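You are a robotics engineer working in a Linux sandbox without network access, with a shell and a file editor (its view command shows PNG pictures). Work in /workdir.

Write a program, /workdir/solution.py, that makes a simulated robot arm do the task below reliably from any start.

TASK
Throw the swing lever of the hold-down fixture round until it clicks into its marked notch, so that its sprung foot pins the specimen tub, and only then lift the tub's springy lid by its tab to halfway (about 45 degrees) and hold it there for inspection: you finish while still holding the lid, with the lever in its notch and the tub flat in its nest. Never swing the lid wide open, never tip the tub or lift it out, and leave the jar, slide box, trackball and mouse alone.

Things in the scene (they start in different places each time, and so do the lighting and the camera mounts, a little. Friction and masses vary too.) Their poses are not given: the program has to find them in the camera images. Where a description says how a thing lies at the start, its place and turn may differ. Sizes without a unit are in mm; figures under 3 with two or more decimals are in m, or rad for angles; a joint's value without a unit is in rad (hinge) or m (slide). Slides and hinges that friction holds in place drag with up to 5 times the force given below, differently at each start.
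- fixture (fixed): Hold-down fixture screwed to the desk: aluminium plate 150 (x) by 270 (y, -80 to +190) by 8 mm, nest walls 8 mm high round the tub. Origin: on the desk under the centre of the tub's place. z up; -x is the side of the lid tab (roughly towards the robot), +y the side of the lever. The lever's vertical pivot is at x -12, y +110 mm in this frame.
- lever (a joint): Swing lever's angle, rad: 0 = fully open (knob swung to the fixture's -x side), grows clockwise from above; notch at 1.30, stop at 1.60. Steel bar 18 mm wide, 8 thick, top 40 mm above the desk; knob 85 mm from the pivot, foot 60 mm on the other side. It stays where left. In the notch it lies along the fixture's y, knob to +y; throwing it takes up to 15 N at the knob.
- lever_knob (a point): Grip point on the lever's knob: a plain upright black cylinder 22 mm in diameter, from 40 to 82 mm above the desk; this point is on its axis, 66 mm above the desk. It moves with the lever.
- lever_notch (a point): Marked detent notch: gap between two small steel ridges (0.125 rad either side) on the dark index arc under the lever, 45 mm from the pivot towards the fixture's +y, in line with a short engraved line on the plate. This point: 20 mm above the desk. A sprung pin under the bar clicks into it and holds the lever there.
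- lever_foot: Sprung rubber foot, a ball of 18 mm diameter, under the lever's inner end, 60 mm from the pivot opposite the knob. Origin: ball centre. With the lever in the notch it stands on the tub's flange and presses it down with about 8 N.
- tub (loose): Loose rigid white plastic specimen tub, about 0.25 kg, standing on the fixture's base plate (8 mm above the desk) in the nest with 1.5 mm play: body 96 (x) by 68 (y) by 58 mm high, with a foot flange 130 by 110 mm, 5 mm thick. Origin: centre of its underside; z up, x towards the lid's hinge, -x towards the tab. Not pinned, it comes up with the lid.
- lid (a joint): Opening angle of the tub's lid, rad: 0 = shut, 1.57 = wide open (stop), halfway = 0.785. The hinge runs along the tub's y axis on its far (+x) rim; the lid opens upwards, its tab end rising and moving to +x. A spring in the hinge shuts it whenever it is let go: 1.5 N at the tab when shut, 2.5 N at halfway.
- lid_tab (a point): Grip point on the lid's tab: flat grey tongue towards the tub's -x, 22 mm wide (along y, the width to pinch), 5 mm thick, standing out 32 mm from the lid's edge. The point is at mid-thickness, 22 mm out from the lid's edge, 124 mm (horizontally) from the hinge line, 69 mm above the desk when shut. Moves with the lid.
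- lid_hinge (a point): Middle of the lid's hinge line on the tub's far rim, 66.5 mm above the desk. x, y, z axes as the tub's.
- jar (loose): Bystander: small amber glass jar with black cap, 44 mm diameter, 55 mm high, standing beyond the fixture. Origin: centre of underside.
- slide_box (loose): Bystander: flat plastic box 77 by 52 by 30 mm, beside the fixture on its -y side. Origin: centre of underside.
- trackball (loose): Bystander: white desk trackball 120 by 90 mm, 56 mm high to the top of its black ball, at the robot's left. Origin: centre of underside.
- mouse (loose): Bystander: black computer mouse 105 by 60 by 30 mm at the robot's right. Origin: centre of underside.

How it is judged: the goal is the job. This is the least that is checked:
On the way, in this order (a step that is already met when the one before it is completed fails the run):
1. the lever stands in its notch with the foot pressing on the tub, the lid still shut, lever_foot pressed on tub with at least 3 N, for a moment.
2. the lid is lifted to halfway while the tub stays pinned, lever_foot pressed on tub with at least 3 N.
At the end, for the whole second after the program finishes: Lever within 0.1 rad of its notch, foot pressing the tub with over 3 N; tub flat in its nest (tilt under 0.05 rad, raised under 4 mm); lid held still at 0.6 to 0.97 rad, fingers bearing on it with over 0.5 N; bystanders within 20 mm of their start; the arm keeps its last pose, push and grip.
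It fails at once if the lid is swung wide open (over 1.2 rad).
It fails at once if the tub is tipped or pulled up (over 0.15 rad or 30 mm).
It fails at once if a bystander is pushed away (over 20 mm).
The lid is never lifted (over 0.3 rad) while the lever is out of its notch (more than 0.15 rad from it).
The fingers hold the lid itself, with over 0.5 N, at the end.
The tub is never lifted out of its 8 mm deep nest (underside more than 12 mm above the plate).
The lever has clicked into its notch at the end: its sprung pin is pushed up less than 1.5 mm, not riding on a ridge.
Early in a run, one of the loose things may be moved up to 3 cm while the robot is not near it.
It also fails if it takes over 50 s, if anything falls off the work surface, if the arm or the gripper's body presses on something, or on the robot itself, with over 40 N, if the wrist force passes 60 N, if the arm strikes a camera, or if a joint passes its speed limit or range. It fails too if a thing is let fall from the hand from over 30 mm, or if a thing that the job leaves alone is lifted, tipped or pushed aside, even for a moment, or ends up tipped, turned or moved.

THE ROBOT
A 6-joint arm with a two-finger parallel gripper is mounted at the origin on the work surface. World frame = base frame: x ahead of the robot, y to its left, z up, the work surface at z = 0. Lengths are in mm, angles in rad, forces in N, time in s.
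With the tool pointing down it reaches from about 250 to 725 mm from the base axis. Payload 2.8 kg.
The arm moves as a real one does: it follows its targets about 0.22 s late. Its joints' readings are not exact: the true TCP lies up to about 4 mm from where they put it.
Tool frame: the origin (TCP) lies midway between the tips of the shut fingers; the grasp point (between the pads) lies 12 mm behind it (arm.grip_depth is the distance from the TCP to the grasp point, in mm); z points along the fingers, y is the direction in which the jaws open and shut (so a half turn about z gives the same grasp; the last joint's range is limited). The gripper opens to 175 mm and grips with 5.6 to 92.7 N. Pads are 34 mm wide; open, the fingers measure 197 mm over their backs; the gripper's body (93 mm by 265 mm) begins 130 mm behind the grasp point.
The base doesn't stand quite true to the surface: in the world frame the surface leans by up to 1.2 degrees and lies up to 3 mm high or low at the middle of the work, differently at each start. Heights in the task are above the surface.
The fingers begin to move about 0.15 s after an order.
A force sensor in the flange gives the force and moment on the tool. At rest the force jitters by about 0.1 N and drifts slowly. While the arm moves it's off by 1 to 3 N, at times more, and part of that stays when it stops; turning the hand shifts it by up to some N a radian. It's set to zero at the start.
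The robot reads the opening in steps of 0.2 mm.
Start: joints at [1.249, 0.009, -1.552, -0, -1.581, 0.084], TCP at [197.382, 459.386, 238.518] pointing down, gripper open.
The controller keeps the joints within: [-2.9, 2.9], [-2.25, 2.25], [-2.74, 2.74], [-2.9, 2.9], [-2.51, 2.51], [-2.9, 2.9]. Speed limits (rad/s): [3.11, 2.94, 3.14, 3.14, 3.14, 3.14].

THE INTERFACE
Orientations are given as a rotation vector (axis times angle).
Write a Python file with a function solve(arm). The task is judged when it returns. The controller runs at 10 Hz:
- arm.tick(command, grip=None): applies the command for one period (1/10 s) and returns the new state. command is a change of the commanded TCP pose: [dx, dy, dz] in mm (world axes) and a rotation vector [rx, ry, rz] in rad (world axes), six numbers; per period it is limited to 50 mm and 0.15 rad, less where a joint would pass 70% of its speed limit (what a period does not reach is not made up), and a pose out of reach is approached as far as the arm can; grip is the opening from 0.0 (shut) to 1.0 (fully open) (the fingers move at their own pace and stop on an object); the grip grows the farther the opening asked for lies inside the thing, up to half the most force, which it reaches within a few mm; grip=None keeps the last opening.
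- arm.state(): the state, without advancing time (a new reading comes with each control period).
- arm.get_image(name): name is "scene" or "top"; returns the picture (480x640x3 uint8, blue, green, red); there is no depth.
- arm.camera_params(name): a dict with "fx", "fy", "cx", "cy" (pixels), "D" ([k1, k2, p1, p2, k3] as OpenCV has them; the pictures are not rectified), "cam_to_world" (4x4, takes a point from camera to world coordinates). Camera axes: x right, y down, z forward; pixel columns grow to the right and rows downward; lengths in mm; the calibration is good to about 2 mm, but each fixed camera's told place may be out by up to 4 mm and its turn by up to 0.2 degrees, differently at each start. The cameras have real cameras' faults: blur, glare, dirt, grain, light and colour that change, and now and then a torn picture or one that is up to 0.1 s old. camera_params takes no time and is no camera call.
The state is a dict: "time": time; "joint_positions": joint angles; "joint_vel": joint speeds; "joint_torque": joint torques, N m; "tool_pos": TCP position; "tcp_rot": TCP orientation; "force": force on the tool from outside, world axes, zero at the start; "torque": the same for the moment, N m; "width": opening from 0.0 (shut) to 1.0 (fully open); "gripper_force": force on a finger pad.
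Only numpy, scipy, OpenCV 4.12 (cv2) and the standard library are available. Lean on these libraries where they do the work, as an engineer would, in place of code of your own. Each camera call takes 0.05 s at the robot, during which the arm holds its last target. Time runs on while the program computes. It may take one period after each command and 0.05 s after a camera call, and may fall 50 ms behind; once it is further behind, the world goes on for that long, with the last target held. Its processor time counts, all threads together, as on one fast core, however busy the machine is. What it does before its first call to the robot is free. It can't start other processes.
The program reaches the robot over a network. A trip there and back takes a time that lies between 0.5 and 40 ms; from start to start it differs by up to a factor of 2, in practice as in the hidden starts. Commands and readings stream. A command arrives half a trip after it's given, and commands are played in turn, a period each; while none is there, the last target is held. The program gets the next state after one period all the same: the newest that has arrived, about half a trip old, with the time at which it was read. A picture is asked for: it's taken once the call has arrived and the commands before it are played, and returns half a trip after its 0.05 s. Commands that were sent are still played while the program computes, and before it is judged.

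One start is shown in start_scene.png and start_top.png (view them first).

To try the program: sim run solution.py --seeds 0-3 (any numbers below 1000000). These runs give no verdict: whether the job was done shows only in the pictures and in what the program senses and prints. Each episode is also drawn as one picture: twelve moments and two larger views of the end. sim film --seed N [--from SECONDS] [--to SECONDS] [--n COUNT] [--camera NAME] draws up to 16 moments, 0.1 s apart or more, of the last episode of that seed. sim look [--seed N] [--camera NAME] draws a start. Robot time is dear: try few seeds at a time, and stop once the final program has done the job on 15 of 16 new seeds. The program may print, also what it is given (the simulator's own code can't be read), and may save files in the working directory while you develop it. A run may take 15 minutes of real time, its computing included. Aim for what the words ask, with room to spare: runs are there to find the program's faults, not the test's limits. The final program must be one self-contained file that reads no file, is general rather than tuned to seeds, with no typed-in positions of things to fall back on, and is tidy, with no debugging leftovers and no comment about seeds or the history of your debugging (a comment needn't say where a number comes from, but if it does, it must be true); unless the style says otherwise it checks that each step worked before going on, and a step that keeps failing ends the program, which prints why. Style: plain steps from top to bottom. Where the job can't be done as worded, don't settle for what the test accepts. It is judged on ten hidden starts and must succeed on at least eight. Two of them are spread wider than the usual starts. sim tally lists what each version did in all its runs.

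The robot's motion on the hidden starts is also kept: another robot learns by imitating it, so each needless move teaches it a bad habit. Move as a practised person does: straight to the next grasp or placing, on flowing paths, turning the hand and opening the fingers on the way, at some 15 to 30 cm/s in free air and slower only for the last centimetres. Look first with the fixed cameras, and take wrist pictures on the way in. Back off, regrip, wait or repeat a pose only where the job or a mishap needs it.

View /workdir/start_scene.png

View /workdir/start_top.png

```bash
cd /workdir; ls -la; sim --help; sim run --help; sim look --help; sim film --help; nproc; python3 -c "import cv2,scipy,numpy;print(cv2.__version__,scipy.__version__,numpy.__version__)"; python3 -c "import matplotlib"
```

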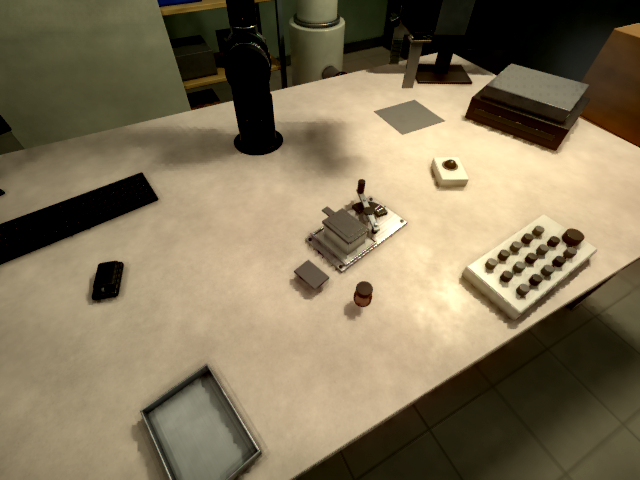

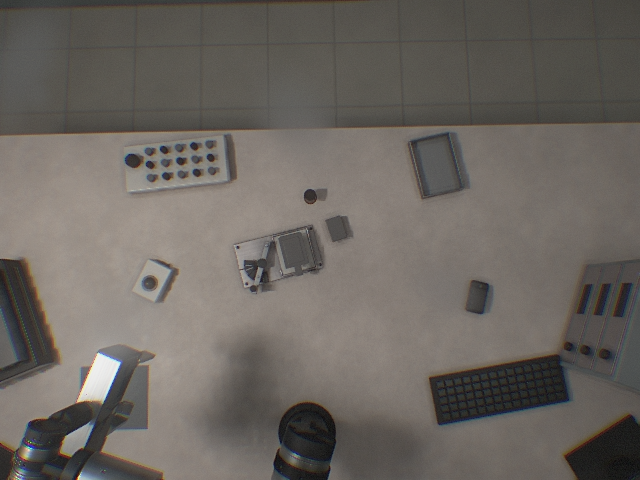

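```text
total 732
drwxr-xr-x  3 agent agent   4096 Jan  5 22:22 .
drwxr-xr-x 23 root  root    4096 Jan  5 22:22 ..
drwxr-xr-x  2 agent agent   4096 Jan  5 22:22 pics
-rw-r--r--  1 agent agent 325196 Jan  1  1970 start_scene.png
-rw-r--r--  1 agent agent 406570 Jan  1  1970 start_top.png
usage: sim [-h] {run,look,film,tally} ...

positional arguments:
  {run,look,film,tally}

options:
  -h, --help            show this help message and exit
usage: sim run [-h] [--seeds SEEDS] [--film] program

positional arguments:
  program

options:
  -h, --help     show this help message and exit
  --seeds SEEDS
  --film
usage: sim look [-h] [--seed SEED] [--camera CAMERA]

options:
  -h, --help       show this help message and exit
  --seed SEED
  --camera CAMERA
usage: sim film [-h] [--seed SEED] [--from START] [--to STOP] [--n N]
                [--camera CAMERA]

options:
  -h, --help       show this help message and exit
  --seed SEED
  --from START
  --to STOP
  --n N
  --camera CAMERA
4
4.12.0 1.16.1 2.3.5
Traceback (most recent call last):
  File "<string>", line 1, in <module>
    import matplotlib
ModuleNotFoundError: No module named 'matplotlib'
```

```bash
cd /workdir; mkdir -p data; cat > cap.py <<'E'
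import numpy as np, pickle, time, os
def solve(arm):
    d={'state':arm.state()}
    for n in('scene','top'):
        d[n+'_p']=arm.camera_params(n)
        d[n]=[arm.get_image(n) for _ in range(5)]
    k=len(os.listdir('data'))
    tag='%.3f'%np.array(d['top_p']['cam_to_world'])[0,3]
    pickle.dump(d,open('data/c_%s.pkl'%tag,'wb'))
    print(tag,d['state'],d['scene_p'],d['top_p'],arm.grip_depth,dir(arm))
E
time sim run cap.py --seeds 0-7; ls data pics; sim tally
```

```text
seed 0: ran (1.92 s)
  peaks (forces smoothed over 0.04 s; joint_speed as a share of its limit): {'wrist_N': 0.03, 'joint_speed': 0.0}
  printed:
    447.399 {'time': 0.0, 'joint_positions': array([ 1.24859409e+00,  8.92375781e-03, -1.55298773e+00,  1.16108710e-04,
           -1.58089325e+00,  8.35828584e-02]), 'joint_vel': array([ 0.00077297, -0.00037432, -0.00199351, -0.00069199, -0.00062973,
           -0.00011323]), 'joint_torque': array([-3.89053900e-02, -3.40872418e+01,  2.56087882e+01, -1.57680603e+00,
           -5.35395495e-02,  5.01359222e-03]), 'tool_pos': array([197.23349273, 459.0819677 , 237.91096627]), 'tcp_rot': array([ 2.62295232e+00,  1.72788629e+00, -1.60932164e-03]), 'force': array([0., 0., 0.]), 'torque': array([-8.11872329e-05, -1.14233030e-03,  6.91007481e-04]), 'gripper_force': 0.0, 'width': 1.000491597119012} {'fx': 329.51111111111106, 'fy': 329.51111111111106, 'cx': 319.5, 'cy': 239.5, 'D': array([-0.0091,  0.0116,  0.    ,  0.    ,  0.    ]), 'cam_to_world': array([[ 4.83456016e-01,  6.87018392e-01, -5.42472128e-01,
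             1.05433429e+03],
           [ 8.75286844e-01, -3.70924630e-01,  3.10302852e-01,
            -3.16505496e+02],
           [ 1.19674930e-02, -6.24836497e-01, -7.80663904e-01,
             7.33406167e+02],
           [ 0.00000000e+00,  0.00000000e+00,  0.00000000e+00,
             1.00000000e+00]])} {'fx': 462.02, 'fy': 462.15999999999997, 'cx': 323.15333333333336, 'cy': 241.62666666666667, 'D': array([ 5.900e-03, -4.444e-02, -1.500e-04, -7.000e-05,  3.001e-02]), 'cam_to_world': array([[-5.92291239e-03, -9.94374597e-01,  1.05754814e-01,
             4.47398964e+02],
           [-9.99935003e-01,  6.91973131e-03,  9.06131430e-03,
            -7.80732465e+01],
           [-9.74213565e-03, -1.05694271e-01, -9.94350950e-01,
             1.51911592e+03],
           [ 0.00000000e+00,  0.00000000e+00,  0.00000000e+00,
             1.00000000e+00]])} 11.5 ['IKError', '__class__', '__delattr__', '__dict__', '__dir__', '__doc__', '__eq__', '__format__', '__ge__', '__getattribute__', '__getstate__', '__gt__', '__hash__', '__init__', '__init_subclass__', '__le__', '__lt__', '__module__', '__ne__', '__new__', '__reduce__', '__reduce_ex__', '__repr__', '__setattr__', '__sizeof__', '__str__', '__subclasshook__', '__weakref__', 'camera_params', 'get_image', 'grip_depth', 'state', 'tick']
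seed 1: ran (1.97 s)
  peaks (forces smoothed over 0.04 s; joint_speed as a share of its limit): {'wrist_N': 0.03, 'joint_speed': 0.0}
  printed:
    457.362 {'time': 0.0, 'joint_positions': array([ 1.24860836e+00,  8.92031840e-03, -1.55300026e+00,  1.13117439e-04,
           -1.58090192e+00,  8.36040010e-02]), 'joint_vel': array([-3.81241235e-04,  2.26283819e-04, -1.34415077e-03, -7.70255393e-05,
            1.48230522e-03,  1.10122325e-03]), 'joint_torque': array([-4.31940060e-01, -3.32486538e+01,  2.56864797e+01, -1.64424214e+00,
            4.05735337e-02,  1.16515033e-02]), 'tool_pos': array([197.2254363 , 459.07643818, 237.90663845]), 'tcp_rot': array([ 2.62294713e+00,  1.72786991e+00, -1.62830844e-03]), 'force': array([0., 0., 0.]), 'torque': array([0.01324026, 0.00882633, 0.00498907]), 'gripper_force': 0.0, 'width': 1.000491597119012} {'fx': 329.51111111111106, 'fy': 329.51111111111106, 'cx': 319.5, 'cy': 239.5, 'D': array([-0.0091,  0.0116,  0.    ,  0.    ,  0.    ]), 'cam_to_world': array([[ 5.21637117e-01,  6.37503527e-01, -5.66995566e-01,
             1.06747845e+03],
           [ 8.53160882e-01, -3.92384578e-01,  3.43730784e-01,
            -3.29563791e+02],
           [-3.35072851e-03, -6.63041173e-01, -7.48575431e-01,
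             6.89749713e+02],
           [ 0.00000000e+00,  0.00000000e+00,  0.00000000e+00,
             1.00000000e+00]])} {'fx': 462.02, 'fy': 462.15999999999997, 'cx': 323.15333333333336, 'cy': 241.62666666666667, 'D': array([ 5.900e-03, -4.444e-02, -1.500e-04, -7.000e-05,  3.001e-02]), 'cam_to_world': array([[-2.01767766e-02, -9.95117719e-01,  9.66106747e-02,
             4.57361829e+02],
           [-9.99795745e-01,  2.01953175e-02, -7.86011396e-04,
            -4.96552280e+01],
           [-1.16890939e-03, -9.66068007e-02, -9.95321938e-01,
             1.54157356e+03],
           [ 0.00000000e+00,  0.00000000e+00,  0.00000000e+00,
             1.00000000e+00]])} 11.5 ['IKError', '__class__', '__delattr__', '__dict__', '__dir__', '__doc__', '__eq__', '__format__', '__ge__', '__getattribute__', '__getstate__', '__gt__', '__hash__', '__init__', '__init_subclass__', '__le__', '__lt__', '__module__', '__ne__', '__new__', '__reduce__', '__reduce_ex__', '__repr__', '__setattr__', '__sizeof__', '__str__', '__subclasshook__', '__weakref__', 'camera_params', 'get_image', 'grip_depth', 'state', 'tick']
seed 2: ran (1.92 s)
  peaks (forces smoothed over 0.04 s; joint_speed as a share of its limit): {'wrist_N': 0.04, 'joint_speed': 0.0}
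  printed:
    436.091 {'time': 0.0, 'joint_positions': array([ 1.24861140e+00,  8.93899299e-03, -1.55299340e+00,  1.14306356e-04,
           -1.58089723e+00,  8.36103641e-02]), 'joint_vel': array([-0.0005335 , -0.000583  ,  0.00039472,  0.00022764,  0.0017667 ,
           -0.00132956]), 'joint_torque': array([ 5.57144603e-02, -2.64522761e+01,  2.55908958e+01, -1.22585917e+00,
           -7.33518206e-02, -8.99422600e-03]), 'tool_pos': array([197.22475667, 459.08071459, 237.90067229]), 'tcp_rot': array([ 2.62294708e+00,  1.72786365e+00, -1.63825547e-03]), 'force': array([0., 0., 0.]), 'torque': array([-0.00020325,  0.00192352,  0.00145051]), 'gripper_force': 0.0, 'width': 1.000491597119012} {'fx': 329.51111111111106, 'fy': 329.51111111111106, 'cx': 319.5, 'cy': 239.5, 'D': array([-0.0091,  0.0116,  0.    ,  0.    ,  0.    ]), 'cam_to_world': array([[ 4.69646804e-01,  6.88608303e-01, -5.52494782e-01,
             1.07148378e+03],
           [ 8.82853864e-01, -3.67000154e-01,  2.93052798e-01,
            -3.13773853e+02],
           [-9.67080495e-04, -6.25403463e-01, -7.80300950e-01,
             7.19060418e+02],
           [ 0.00000000e+00,  0.00000000e+00,  0.00000000e+00,
             1.00000000e+00]])} {'fx': 462.02, 'fy': 462.15999999999997, 'cx': 323.15333333333336, 'cy': 241.62666666666667, 'D': array([ 5.900e-03, -4.444e-02, -1.500e-04, -7.000e-05,  3.001e-02]), 'cam_to_world': array([[ 1.48375706e-02, -9.93463500e-01,  1.13181804e-01,
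             4.36090554e+02],
           [-9.99860038e-01, -1.56168473e-02, -6.00161725e-03,
            -5.48274966e+01],
           [ 7.72993063e-03, -1.13076914e-01, -9.93556168e-01,
             1.54127439e+03],
           [ 0.00000000e+00,  0.00000000e+00,  0.00000000e+00,
             1.00000000e+00]])} 11.5 ['IKError', '__class__', '__delattr__', '__dict__', '__dir__', '__doc__', '__eq__', '__format__', '__ge__', '__getattribute__', '__getstate__', '__gt__', '__hash__', '__init__', '__init_subclass__', '__le__', '__lt__', '__module__', '__ne__', '__new__', '__reduce__', '__reduce_ex__', '__repr__', '__setattr__', '__sizeof__', '__str__', '__subclasshook__', '__weakref__', 'camera_params', 'get_image', 'grip_depth', 'state', 'tick']
seed 3: ran (1.99 s)
  peaks (forces smoothed over 0.04 s; joint_speed as a share of its limit): {'wrist_N': 0.03, 'joint_speed': 0.0}
  printed:
    424.185 {'time': 0.0, 'joint_positions': array([ 1.24859639e+00,  8.93574814e-03, -1.55234685e+00,  1.05373096e-04,
           -1.58087960e+00,  8.35997704e-02]), 'joint_vel': array([-0.0006247 ,  0.00088969,  0.00058899,  0.00062946, -0.00033577,
           -0.00062341]), 'joint_torque': array([ 4.98203572e-01, -2.63755861e+01,  3.13632697e+01, -1.43556950e+00,
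           -5.01003665e-02, -1.76739669e-03]), 'tool_pos': array([197.31979018, 459.33030963, 238.22270855]), 'tcp_rot': array([ 2.62328976e+00,  1.72808099e+00, -8.05598911e-04]), 'force': array([0., 0., 0.]), 'torque': array([-0.01042332,  0.00163258,  0.00794596]), 'gripper_force': 0.0, 'width': 1.000491597119012} {'fx': 329.51111111111106, 'fy': 329.51111111111106, 'cx': 319.5, 'cy': 239.5, 'D': array([-0.0091,  0.0116,  0.    ,  0.    ,  0.    ]), 'cam_to_world': array([[ 4.83360807e-01,  6.92702158e-01, -5.35281282e-01,
             1.05820179e+03],
           [ 8.75361459e-01, -3.75301852e-01,  3.04779981e-01,
            -3.23845418e+02],
           [ 1.02296941e-02, -6.15883301e-01, -7.87770977e-01,
             7.28105592e+02],
           [ 0.00000000e+00,  0.00000000e+00,  0.00000000e+00,
             1.00000000e+00]])} {'fx': 462.02, 'fy': 462.15999999999997, 'cx': 323.15333333333336, 'cy': 241.62666666666667, 'D': array([ 5.900e-03, -4.444e-02, -1.500e-04, -7.000e-05,  3.001e-02]), 'cam_to_world': array([[ 2.34523406e-02, -9.94111721e-01,  1.05791655e-01,
             4.24184933e+02],
           [-9.99657367e-01, -2.20886024e-02,  1.40442698e-02,
            -5.92283009e+01],
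           [-1.16247834e-02, -1.06084778e-01, -9.94289135e-01,
             1.53817575e+03],
           [ 0.00000000e+00,  0.00000000e+00,  0.00000000e+00,
             1.00000000e+00]])} 11.5 ['IKError', '__class__', '__delattr__', '__dict__', '__dir__', '__doc__', '__eq__', '__format__', '__ge__', '__getattribute__', '__getstate__', '__gt__', '__hash__', '__init__', '__init_subclass__', '__le__', '__lt__', '__module__', '__ne__', '__new__', '__reduce__', '__reduce_ex__', '__repr__', '__setattr__', '__sizeof__', '__str__', '__subclasshook__', '__weakref__', 'camera_params', 'get_image', 'grip_depth', 'state', 'tick']
seed 4: ran (1.97 s)
  peaks (forces smoothed over 0.04 s; joint_speed as a share of its limit): {'wrist_N': 0.03, 'joint_speed': 0.0}
  printed:
    450.656 {'time': 0.0, 'joint_positions': array([ 1.24860816e+00,  8.92019190e-03, -1.55233425e+00,  1.23646430e-04,
           -1.58090072e+00,  8.35993484e-02]), 'joint_vel': array([-2.13206822e-04,  4.45628148e-04,  1.79241724e-04, -8.54338020e-04,
           -6.76850892e-05,  3.10150870e-05]), 'joint_torque': array([-3.02716015e-01, -3.32392937e+01,  3.14517014e+01, -1.60889641e+00,
            2.33641261e-02, -6.91358756e-03]), 'tool_pos': array([197.30647165, 459.33239618, 238.23578062]), 'tcp_rot': array([ 2.62329470e+00,  1.72810750e+00, -8.14651608e-04]), 'force': array([0., 0., 0.]), 'torque': array([ 0.00184902, -0.00345827,  0.01618303]), 'gripper_force': 0.0, 'width': 1.000491597119012} {'fx': 329.51111111111106, 'fy': 329.51111111111106, 'cx': 319.5, 'cy': 239.5, 'D': array([-0.0091,  0.0116,  0.    ,  0.    ,  0.    ]), 'cam_to_world': array([[ 4.75627087e-01,  6.58431263e-01, -5.83307077e-01,
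             1.07884535e+03],
           [ 8.79506513e-01, -3.67809965e-01,  3.01967090e-01,
            -2.91440060e+02],
           [-1.57215832e-02, -6.56646100e-01, -7.54034967e-01,
             7.18774665e+02],
           [ 0.00000000e+00,  0.00000000e+00,  0.00000000e+00,
             1.00000000e+00]])} {'fx': 462.02, 'fy': 462.15999999999997, 'cx': 323.15333333333336, 'cy': 241.62666666666667, 'D': array([ 5.900e-03, -4.444e-02, -1.500e-04, -7.000e-05,  3.001e-02]), 'cam_to_world': array([[ 1.32109388e-02, -9.94516801e-01,  1.03739113e-01,
             4.50656111e+02],
           [-9.99886095e-01, -1.23820285e-02,  8.63028948e-03,
            -5.87018669e+01],
           [-7.29846723e-03, -1.03841311e-01, -9.94567099e-01,
             1.54829859e+03],
           [ 0.00000000e+00,  0.00000000e+00,  0.00000000e+00,
             1.00000000e+00]])} 11.5 ['IKError', '__class__', '__delattr__', '__dict__', '__dir__', '__doc__', '__eq__', '__format__', '__ge__', '__getattribute__', '__getstate__', '__gt__', '__hash__', '__init__', '__init_subclass__', '__le__', '__lt__', '__module__', '__ne__', '__new__', '__reduce__', '__reduce_ex__', '__repr__', '__setattr__', '__sizeof__', '__str__', '__subclasshook__', '__weakref__', 'camera_params', 'get_image', 'grip_depth', 'state', 'tick']
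seed 5: ran (1.92 s)
  peaks (forces smoothed over 0.04 s; joint_speed as a share of its limit): {'wrist_N': 0.03, 'joint_speed': 0.0}
  printed:
    441.322 {'time': 0.0, 'joint_positions': array([ 1.24860614e+00,  8.93170887e-03, -1.55299759e+00,  1.03255664e-04,
           -1.58088374e+00,  8.35892198e-02]), 'joint_vel': array([ 3.50832529e-04,  1.70364492e-03, -6.06113714e-04, -1.24807765e-03,
            5.23030388e-06, -8.13888328e-05]), 'joint_torque': array([-5.70054176e-02, -2.65572478e+01,  2.55659408e+01, -1.23781428e+00,
           -9.44464702e-02,  5.86861076e-03]), 'tool_pos': array([197.23275808, 459.08220667, 237.90277307]), 'tcp_rot': array([ 2.62293478e+00,  1.72788521e+00, -1.60707407e-03]), 'force': array([0., 0., 0.]), 'torque': array([-0.0155744 , -0.00547769, -0.00132871]), 'gripper_force': 0.0, 'width': 1.000491597119012} {'fx': 329.51111111111106, 'fy': 329.51111111111106, 'cx': 319.5, 'cy': 239.5, 'D': array([-0.0091,  0.0116,  0.    ,  0.    ,  0.    ]), 'cam_to_world': array([[ 4.94782902e-01,  6.79100371e-01, -5.42229256e-01,
             1.05971357e+03],
           [ 8.68578913e-01, -3.66656351e-01,  3.33367353e-01,
            -3.34124562e+02],
           [ 2.75780928e-02, -6.35913364e-01, -7.71267555e-01,
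             7.14714096e+02],
           [ 0.00000000e+00,  0.00000000e+00,  0.00000000e+00,
             1.00000000e+00]])} {'fx': 462.02, 'fy': 462.15999999999997, 'cx': 323.15333333333336, 'cy': 241.62666666666667, 'D': array([ 5.900e-03, -4.444e-02, -1.500e-04, -7.000e-05,  3.001e-02]), 'cam_to_world': array([[-1.48207046e-02, -9.94708959e-01,  1.01658416e-01,
             4.41322414e+02],
           [-9.99882084e-01,  1.51526079e-02,  2.49342635e-03,
            -6.51469591e+01],
           [-4.02062364e-03, -1.01609474e-01, -9.94816239e-01,
             1.52977517e+03],
           [ 0.00000000e+00,  0.00000000e+00,  0.00000000e+00,
             1.00000000e+00]])} 11.5 ['IKError', '__class__', '__delattr__', '__dict__', '__dir__', '__doc__', '__eq__', '__format__', '__ge__', '__getattribute__', '__getstate__', '__gt__', '__hash__', '__init__', '__init_subclass__', '__le__', '__lt__', '__module__', '__ne__', '__new__', '__reduce__', '__reduce_ex__', '__repr__', '__setattr__', '__sizeof__', '__str__', '__subclasshook__', '__weakref__', 'camera_params', 'get_image', 'grip_depth', 'state', 'tick']
seed 6: ran (1.97 s)
  peaks (forces smoothed over 0.04 s; joint_speed as a share of its limit): {'wrist_N': 0.05, 'joint_speed': 0.0}
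  printed:
    490.665 {'time': 0.0, 'joint_positions': array([ 1.24859918e+00,  8.91399844e-03, -1.55299934e+00,  1.16054803e-04,
           -1.58090979e+00,  8.36089896e-02]), 'joint_vel': array([-0.00109914,  0.00139861, -0.00041586, -0.00159195,  0.00016349,
            0.00010192]), 'joint_torque': array([-3.91492318e-01, -3.35270955e+01,  2.56582421e+01, -1.62533391e+00,
            1.55642459e-02,  5.60569268e-03]), 'tool_pos': array([197.22772478, 459.07262525, 237.9100942 ]), 'tcp_rot': array([ 2.62296095e+00,  1.72785241e+00, -1.63194434e-03]), 'force': array([0., 0., 0.]), 'torque': array([ 0.00192634, -0.01042264,  0.00718679]), 'gripper_force': 0.0, 'width': 1.000491597119012} {'fx': 329.51111111111106, 'fy': 329.51111111111106, 'cx': 319.5, 'cy': 239.5, 'D': array([-0.0091,  0.0116,  0.    ,  0.    ,  0.    ]), 'cam_to_world': array([[ 5.08339550e-01,  6.58486542e-01, -5.54965202e-01,
             1.06559495e+03],
           [ 8.61153915e-01, -3.90348175e-01,  3.25641271e-01,
            -3.18328463e+02],
           [-2.19925890e-03, -6.43446794e-01, -7.65487679e-01,
             7.21457307e+02],
           [ 0.00000000e+00,  0.00000000e+00,  0.00000000e+00,
             1.00000000e+00]])} {'fx': 462.02, 'fy': 462.15999999999997, 'cx': 323.15333333333336, 'cy': 241.62666666666667, 'D': array([ 5.900e-03, -4.444e-02, -1.500e-04, -7.000e-05,  3.001e-02]), 'cam_to_world': array([[ 1.19296318e-02, -9.96828138e-01,  7.86851125e-02,
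             4.90664621e+02],
           [-9.99927992e-01, -1.17901926e-02,  2.23647203e-03,
            -7.06802681e+01],
           [-1.30166562e-03, -7.87061268e-02, -9.96897011e-01,
             1.53552781e+03],
           [ 0.00000000e+00,  0.00000000e+00,  0.00000000e+00,
             1.00000000e+00]])} 11.5 ['IKError', '__class__', '__delattr__', '__dict__', '__dir__', '__doc__', '__eq__', '__format__', '__ge__', '__getattribute__', '__getstate__', '__gt__', '__hash__', '__init__', '__init_subclass__', '__le__', '__lt__', '__module__', '__ne__', '__new__', '__reduce__', '__reduce_ex__', '__repr__', '__setattr__', '__sizeof__', '__str__', '__subclasshook__', '__weakref__', 'camera_params', 'get_image', 'grip_depth', 'state', 'tick']
seed 7: ran (1.96 s)
  peaks (forces smoothed over 0.04 s; joint_speed as a share of its limit): {'wrist_N': 0.03, 'joint_speed': 0.0}
  printed:
    414.877 {'time': 0.0, 'joint_positions': array([ 1.24859274e+00,  8.94192858e-03, -1.55299939e+00,  9.61515223e-05,
           -1.58088402e+00,  8.35916827e-02]), 'joint_vel': array([-5.55082486e-04,  6.60930459e-05,  2.39259843e-04,  2.64575757e-05,
            1.18166532e-03, -8.19554950e-04]), 'joint_torque': array([ 2.00664273e-01, -2.66078550e+01,  2.55603069e+01, -1.50233881e+00,
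           -1.02658858e-01, -1.74246569e-02]), 'tool_pos': array([197.24121765, 459.07735076, 237.89715052]), 'tcp_rot': array([ 2.62293753e+00,  1.72785706e+00, -1.61537931e-03]), 'force': array([0., 0., 0.]), 'torque': array([ 0.01228229, -0.00428109, -0.01134029]), 'gripper_force': 0.0, 'width': 1.000491597119012} {'fx': 329.51111111111106, 'fy': 329.51111111111106, 'cx': 319.5, 'cy': 239.5, 'D': array([-0.0091,  0.0116,  0.    ,  0.    ,  0.    ]), 'cam_to_world': array([[ 5.23502642e-01,  6.58784867e-01, -5.40321647e-01,
             1.04231779e+03],
           [ 8.52024051e-01, -4.04769928e-01,  3.31988436e-01,
            -3.38477974e+02],
           [ 3.00325337e-06, -6.34163862e-01, -7.73198678e-01,
             6.97090146e+02],
           [ 0.00000000e+00,  0.00000000e+00,  0.00000000e+00,
             1.00000000e+00]])} {'fx': 462.02, 'fy': 462.15999999999997, 'cx': 323.15333333333336, 'cy': 241.62666666666667, 'D': array([ 5.900e-03, -4.444e-02, -1.500e-04, -7.000e-05,  3.001e-02]), 'cam_to_world': array([[ 2.89855511e-02, -9.91844657e-01,  1.24112909e-01,
             4.14876866e+02],
           [-9.99252094e-01, -2.55725119e-02,  2.90051484e-02,
            -8.44395222e+01],
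           [-2.55947226e-02, -1.24860815e-01, -9.91844084e-01,
             1.52220701e+03],
           [ 0.00000000e+00,  0.00000000e+00,  0.00000000e+00,
             1.00000000e+00]])} 11.5 ['IKError', '__class__', '__delattr__', '__dict__', '__dir__', '__doc__', '__eq__', '__format__', '__ge__', '__getattribute__', '__getstate__', '__gt__', '__hash__', '__init__', '__init_subclass__', '__le__', '__lt__', '__module__', '__ne__', '__new__', '__reduce__', '__reduce_ex__', '__repr__', '__setattr__', '__sizeof__', '__str__', '__subclasshook__', '__weakref__', 'camera_params', 'get_image', 'grip_depth', 'state', 'tick']
8 run
data:
c_414.877.pkl
c_424.185.pkl
c_436.091.pkl
c_441.322.pkl
c_447.399.pkl
c_450.656.pkl
c_457.362.pkl
c_490.665.pkl

pics:
version 1, cap.py: 8 runs, on seeds 0-7; peak wrist force 0 N, highest fall 0 mm, largest shift of a thing to be left alone 0 mm
The program as it stands hasn't run.

real	0m10.828s
user	0m0.024s
sys	0m0.004s
```

```bash
cd /workdir; i=0; for t in 447.399 457.362 436.091 424.185 450.656 441.322 490.665 414.877; do mv data/c_$t.pkl data/s$i.pkl; i=$((i+1)); done
cat > v.py <<'E'
import pickle,cv2,numpy as np
def proj(p,P):
    T=np.linalg.inv(p['cam_to_world']);K=np.array([[p['fx'],0,p['cx']],[0,p['fy'],p['cy']],[0,0,1]])
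    return cv2.projectPoints(np.array(P,float).reshape(-1,3),cv2.Rodrigues(T[:3,:3])[0],T[:3,3],K,p['D'])[0][:,0]
for n in('top','scene'):
    o=[]
    for s in range(8):
        d=pickle.load(open(f'data/s{s}.pkl','rb'))
        im=np.mean(d[n],0).astype(np.uint8)
        u,v=proj(d[n+'_p'],[520,30,0])[0].astype(int)
        o.append(cv2.resize(im[v-80:v+80,u-100:u+100],None,fx=2.5,fy=2.5,interpolation=cv2.INTER_CUBIC))
    cv2.imwrite(f'm_{n}.png',np.vstack([np.hstack(o[:4]),np.hstack(o[4:])]))
E
python3 v.py
```

View /workdir/m_top.png

View /workdir/m_scene.png

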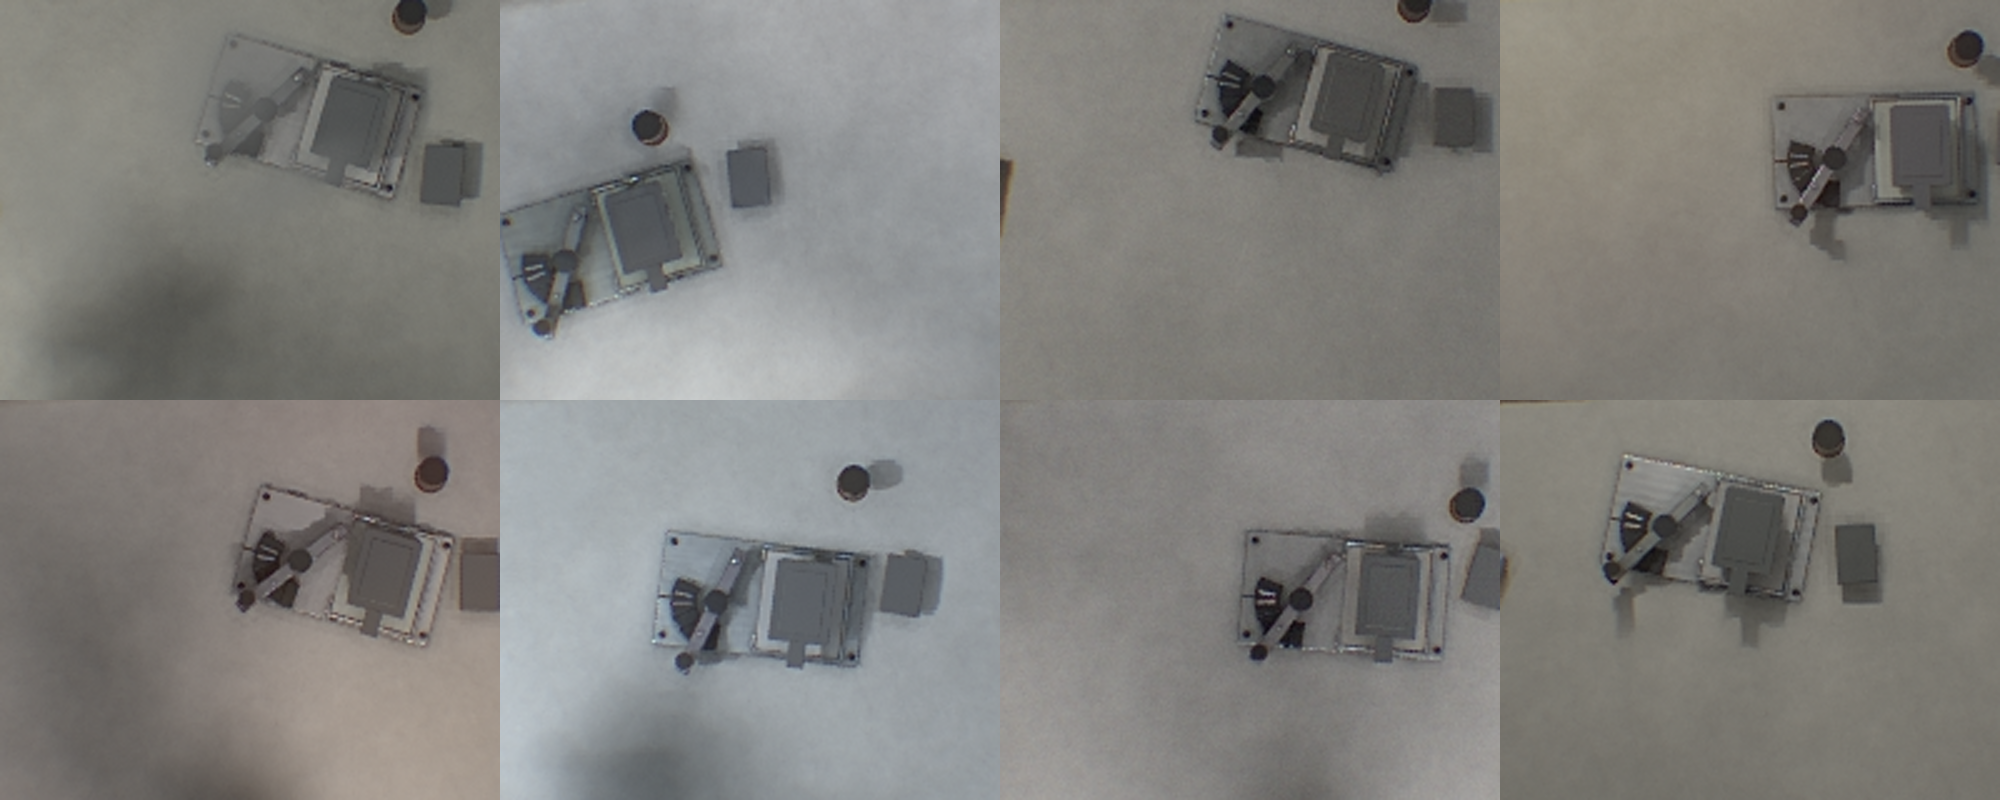

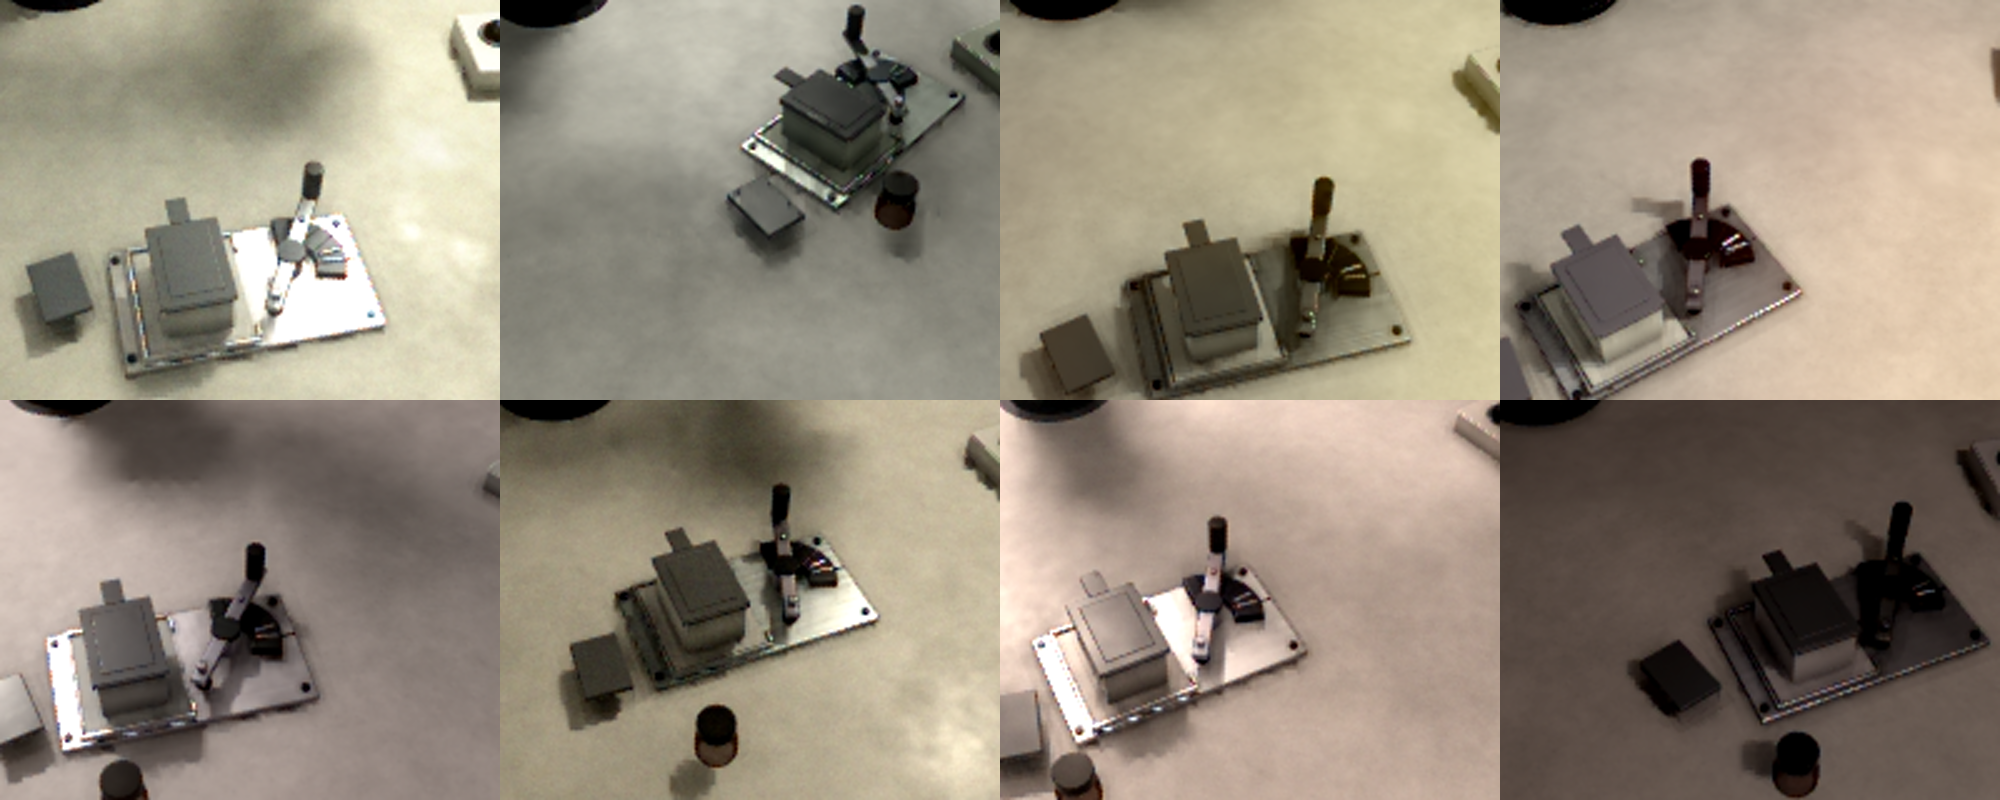

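```bash
cd /workdir; cat > v2.py <<'E'
import pickle,cv2,numpy as np
from v import proj
o=[]
for s,(a,b) in ((5,((765-500,600-400),(745-500,600-400))),(6,((345,200),(170,230)))):
    d=pickle.load(open(f'data/s{s}.pkl','rb'));r=[]
    for n,c in(('top',a),('scene',b)):
        im=np.mean(d[n],0)
        u,v=proj(d[n+'_p'],[520,30,0])[0].astype(int)
        u+=int(c[0]/2.5-100);v+=int(c[1]/2.5-80)
        x=im[v-50:v+50,u-62:u+62]; x=(255*(x/x.max())**.7).astype(np.uint8)
        r.append(cv2.resize(x,None,fx=7,fy=7,interpolation=cv2.INTER_CUBIC))
    o.append(np.hstack(r))
cv2.imwrite('z.png',np.vstack(o))
E
python3 v2.py; sim film --seed 5 --n 2; sim look --seed 5; sim look --camera x; ls . pics
```

View /workdir/z.png

```text
picture: /workdir/pics/part_0_5.png
picture: /workdir/pics/look_1.png
.:
cap.py
data
m_scene.png
m_top.png
pics
start_scene.png
start_top.png
v.py
v2.py
z.png

pics:
look_1.png
part_0_5.png
refused: cameras: scene, top
```

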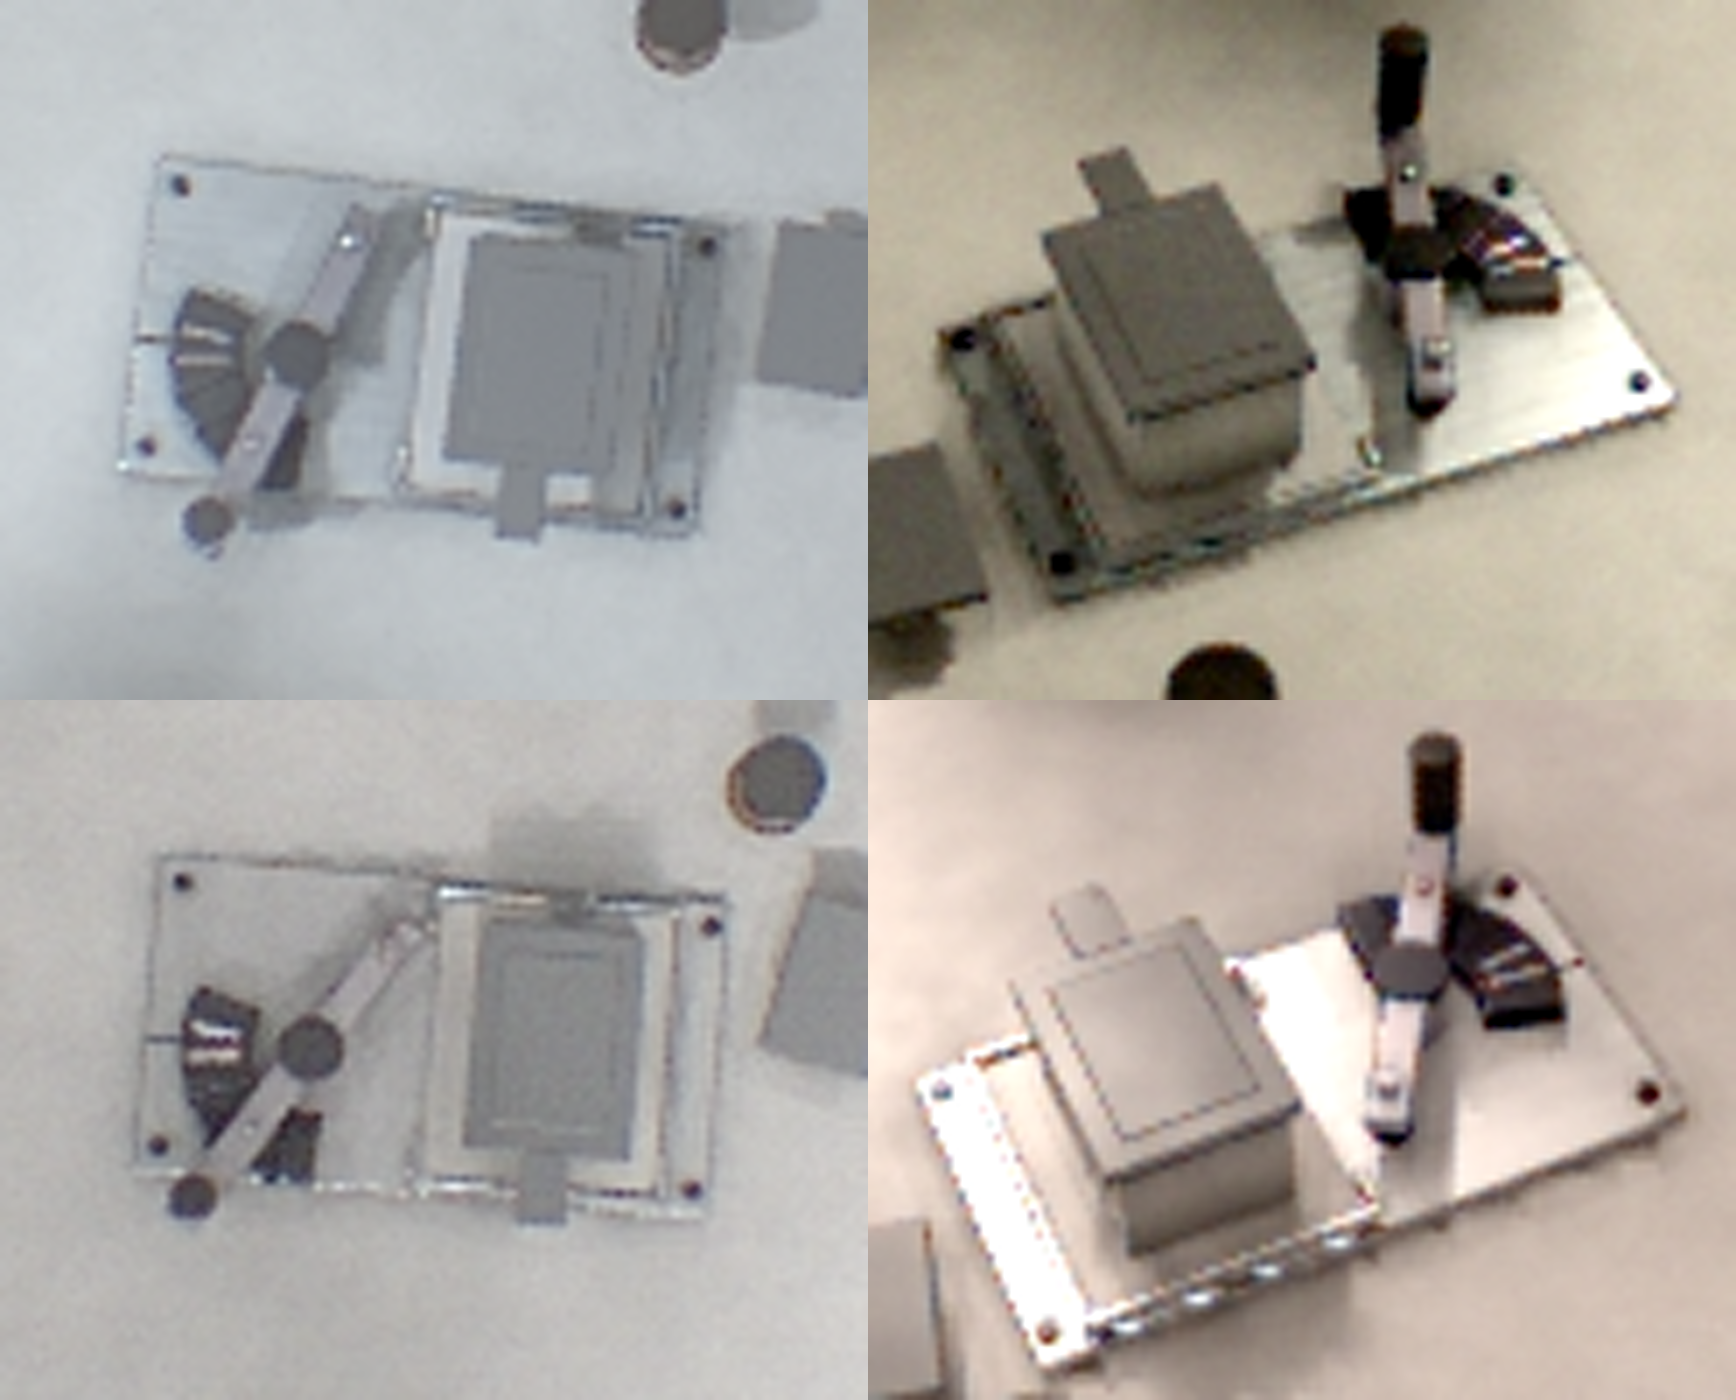

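```bash
cd /workdir; cat > per.py <<'E'
import cv2
import numpy as np
from scipy.ndimage import map_coordinates
from scipy.optimize import minimize
from scipy.spatial.transform import Rotation

PIVOT = np.array([-12.0, 110.0, 0.0])
NOTCH = 1.30
KNOB_ARM = 85.0
UP = np.array([0.0, 0.0, 1.0])

def turn_z(angle):
    c, s = np.cos(angle), np.sin(angle)
    return np.array([[c, -s, 0], [s, c, 0], [0, 0, 1.0]])

def polyline(corners, z):
    """Edge samples (n, 2, 3: point and direction) along a level polyline."""
    corners = np.column_stack([corners, np.full(len(corners), float(z))])
    samples = []
    for a, b in zip(corners, corners[1:]):
        length = np.linalg.norm(b - a)
        n = max(1, int(length / 4))
        samples += [(a + (b - a) * (i + 0.5) / n, (b - a) / length) for i in range(n)]
    return np.array(samples)

def arc(centre, radius, z, start=0.0, end=2 * np.pi, n=16):
    a = np.linspace(start, end, n + 1)
    return polyline(np.asarray(centre[:2]) + radius * np.column_stack([np.cos(a), np.sin(a)]), z)

PLATE = np.vstack([polyline([(-75, -80), (75, -80), (75, 190), (-75, 190), (-75, -80)], 8)])
SCREWS = np.vstack([arc((x, y), 5, 9, n=10) for x in (-63, 63) for y in (-68, 178)])
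ARC = arc(PIVOT, 58, 20, 1.2, 3.1, 24)
HUB = arc(PIVOT, 14, 44)
LID = polyline([(-52, 11), (-52, 37), (50, 37), (50, -37), (-52, -37), (-52, -11), (-84, -11), (-84, 11), (-52, 11)], 71)
PARTS=[PLATE,SCREWS,ARC,HUB,LID]

class View:
    def __init__(self, arm, name, frames=3):
        p = arm.camera_params(name)
        self.K = np.array([[p["fx"], 0, p["cx"]], [0, p["fy"], p["cy"]], [0, 0, 1]])
        pose = np.asarray(p["cam_to_world"])
        self.rot, self.place = pose[:3, :3], pose[:3, 3]
        grey = np.median([cv2.cvtColor(arm.get_image(name), cv2.COLOR_BGR2GRAY) for _ in range(frames)], axis=0)
        grey = cv2.undistort(grey.astype(np.float32), self.K, np.asarray(p["D"]))
        self.grey=grey
        log = cv2.GaussianBlur(np.log(grey + 12), (0, 0), 0.6)
        g = cv2.Scharr(log, -1, 1, 0, scale=1 / 32) + 1j * cv2.Scharr(log, -1, 0, 1, scale=1 / 32)
        power = np.abs(g) ** 2
        self.edges = -g * g / (power + cv2.GaussianBlur(power, (0, 0), 2.5) + 0.01 ** 2)
    def project(self, points):
        q = (points - self.place) @ self.rot @ self.K.T
        return (q[..., 0] + 1j * q[..., 1]) / q[..., 2]
    def support(self, model, origin, yaw):
        m = model @ turn_z(yaw).T
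        a = self.project(m[:, 0] + origin)
        d = self.project(m[:, 0] + m[:, 1] + origin) - a
        e = map_coordinates(self.edges, [a.imag, a.real], order=1)
        return np.mean((e * d.conj() / d).real)

def search(top):
    cell=3.0; half=72
    xs, ys = np.arange(50, 1000, cell), np.arange(-650, 650, cell)
    X, Y = np.meshgrid(xs, ys)
    layers=[np.vstack([PLATE,SCREWS,ARC]),LID]
    maps=[]
    for z in (12,71):
        P=np.dstack([X,Y,np.full_like(X,z)])
        a=top.project(P); d=top.project(P+[1,0,0])-a
        e=(map_coordinates(top.edges,[a.imag,a.real],order=1)*d.conj()/d).conj()
        maps+=[e.real,e.imag]
    maps=cv2.GaussianBlur(np.dstack(maps).astype(np.float32),(0,0),1.0)
    res=[]
    for yaw in np.radians(np.arange(-60,61,3)):
        t=np.zeros((2*half+1,2*half+1,4),np.float32)
        for k,l in enumerate(layers):
            m=l@turn_z(yaw).T
            c,r=(np.rint(m[:,0,:2]/cell).astype(int)+half).T
            d=(m[:,1,0]+1j*m[:,1,1])**2
            t[r,c,2*k],t[r,c,2*k+1]=d.real,d.imag
        _,s,_,(c,r)=cv2.minMaxLoc(cv2.matchTemplate(maps,t,cv2.TM_CCORR))
        res.append((s,xs[c+half],ys[r+half],yaw))
    return sorted(res)[::-1]

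def refine(view,x0,model=np.vstack(PARTS)):
    f=lambda p:-view.support(model,np.array([p[0],p[1],0]),p[2])
    st=min((np.array(x0)+[dx,dy,0] for dx in range(-15,16,3) for dy in range(-15,16,3)),key=f)
    r=minimize(f,st,method='Nelder-Mead',options=dict(initial_simplex=st+np.vstack([np.zeros(3),np.diag([2,2,.02])]),xatol=.02,fatol=1e-4))
    return r.x,-r.fun
E
cat > t1.py <<'E'
import pickle,time,glob
from per import *
np.set_printoptions(precision=3,suppress=True)
class A:
    def __init__(s,k): s.d=pickle.load(open(f'data/s{k}.pkl','rb'));s.i=0
    def camera_params(s,n): return s.d[n+'_p']
    def get_image(s,n): s.i+=1; return s.d[n][s.i%len(s.d[n])]
if __name__=='__main__':
  acc={}
  for k in range(8):
    a=A(k);t=time.process_time();top=View(a,'top');sc=View(a,'scene');t1=time.process_time()
    r=search(top);t2=time.process_time();p,s=refine(top,r[0][1:]);q,s2=refine(sc,p)
    far=[x[0] for x in r if np.hypot(x[1]-p[0],x[2]-p[1])>20 or abs(x[3]-p[2])>.15][0]
    print(k,round(r[0][0]),round(far),p,round(s,2),q-p,round(s2,2),np.diff([t,t1,t2,time.process_time()]))
    for n,v,pp in(('t',top,p),('s',sc,q)):
      for z in(8,20,71):
        Y,X=np.meshgrid(np.arange(210,-100,-.5),np.arange(100,-110,-.5))
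        u=v.project(np.dstack([X,Y,X*0+z])@turn_z(pp[2]).T+[pp[0],pp[1],0])
        im=map_coordinates(v.grey,[u.imag,u.real],order=3);acc[n,z]=acc.get((n,z),0)+im/im.mean()
  rows=[]
  for z,ms in((8,[PLATE,SCREWS]),(20,[ARC,HUB]),(71,[LID])):
    r=[]
    for n in'ts':
        im=cv2.cvtColor(cv2.normalize(acc[n,z],None,0,255,cv2.NORM_MINMAX).astype(np.uint8),8)
        for P in np.vstack(ms)[:,0]: cv2.circle(im,(round((210-P[1])*2),round((100-P[0])*2)),1,(0,0,255),-1)
        r.append(im)
    rows.append(np.hstack(r))
  cv2.imwrite('z.png',np.vstack(rows))
E
python3 t1.py
```

View /workdir/z.png

```text
0 81 55 [622.127 -96.886  -0.271] 0.26 [-12.352  -0.247  -0.008] 0.34 [0.047 0.476 0.035]
1 96 56 [487.64  166.556   0.267] 0.34 [ 3.167 -7.816  0.016] 0.29 [0.033 0.457 0.036]
2 97 51 [653.505 -95.175  -0.257] 0.35 [-3.623  0.676 -0.003] 0.3 [0.035 0.453 0.035]
3 91 53 [ 594.85  -185.952    0.027] 0.31 [ 6.236 -0.563  0.015] 0.3 [0.036 0.457 0.036]
4 87 58 [ 555.511 -142.85    -0.26 ] 0.3 [0.192 1.536 0.013] 0.32 [0.033 0.45  0.036]
5 89 50 [516.647 -36.506  -0.139] 0.34 [ 0.26  -3.41   0.022] 0.3 [0.034 0.455 0.037]
6 89 48 [ 531.184 -144.635   -0.053] 0.33 [-2.379  2.667 -0.015] 0.3 [0.036 0.447 0.035]
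7 83 55 [607.111  33.734  -0.173] 0.29 [-2.974  3.988  0.044] 0.3 [0.034 0.452 0.038]
```

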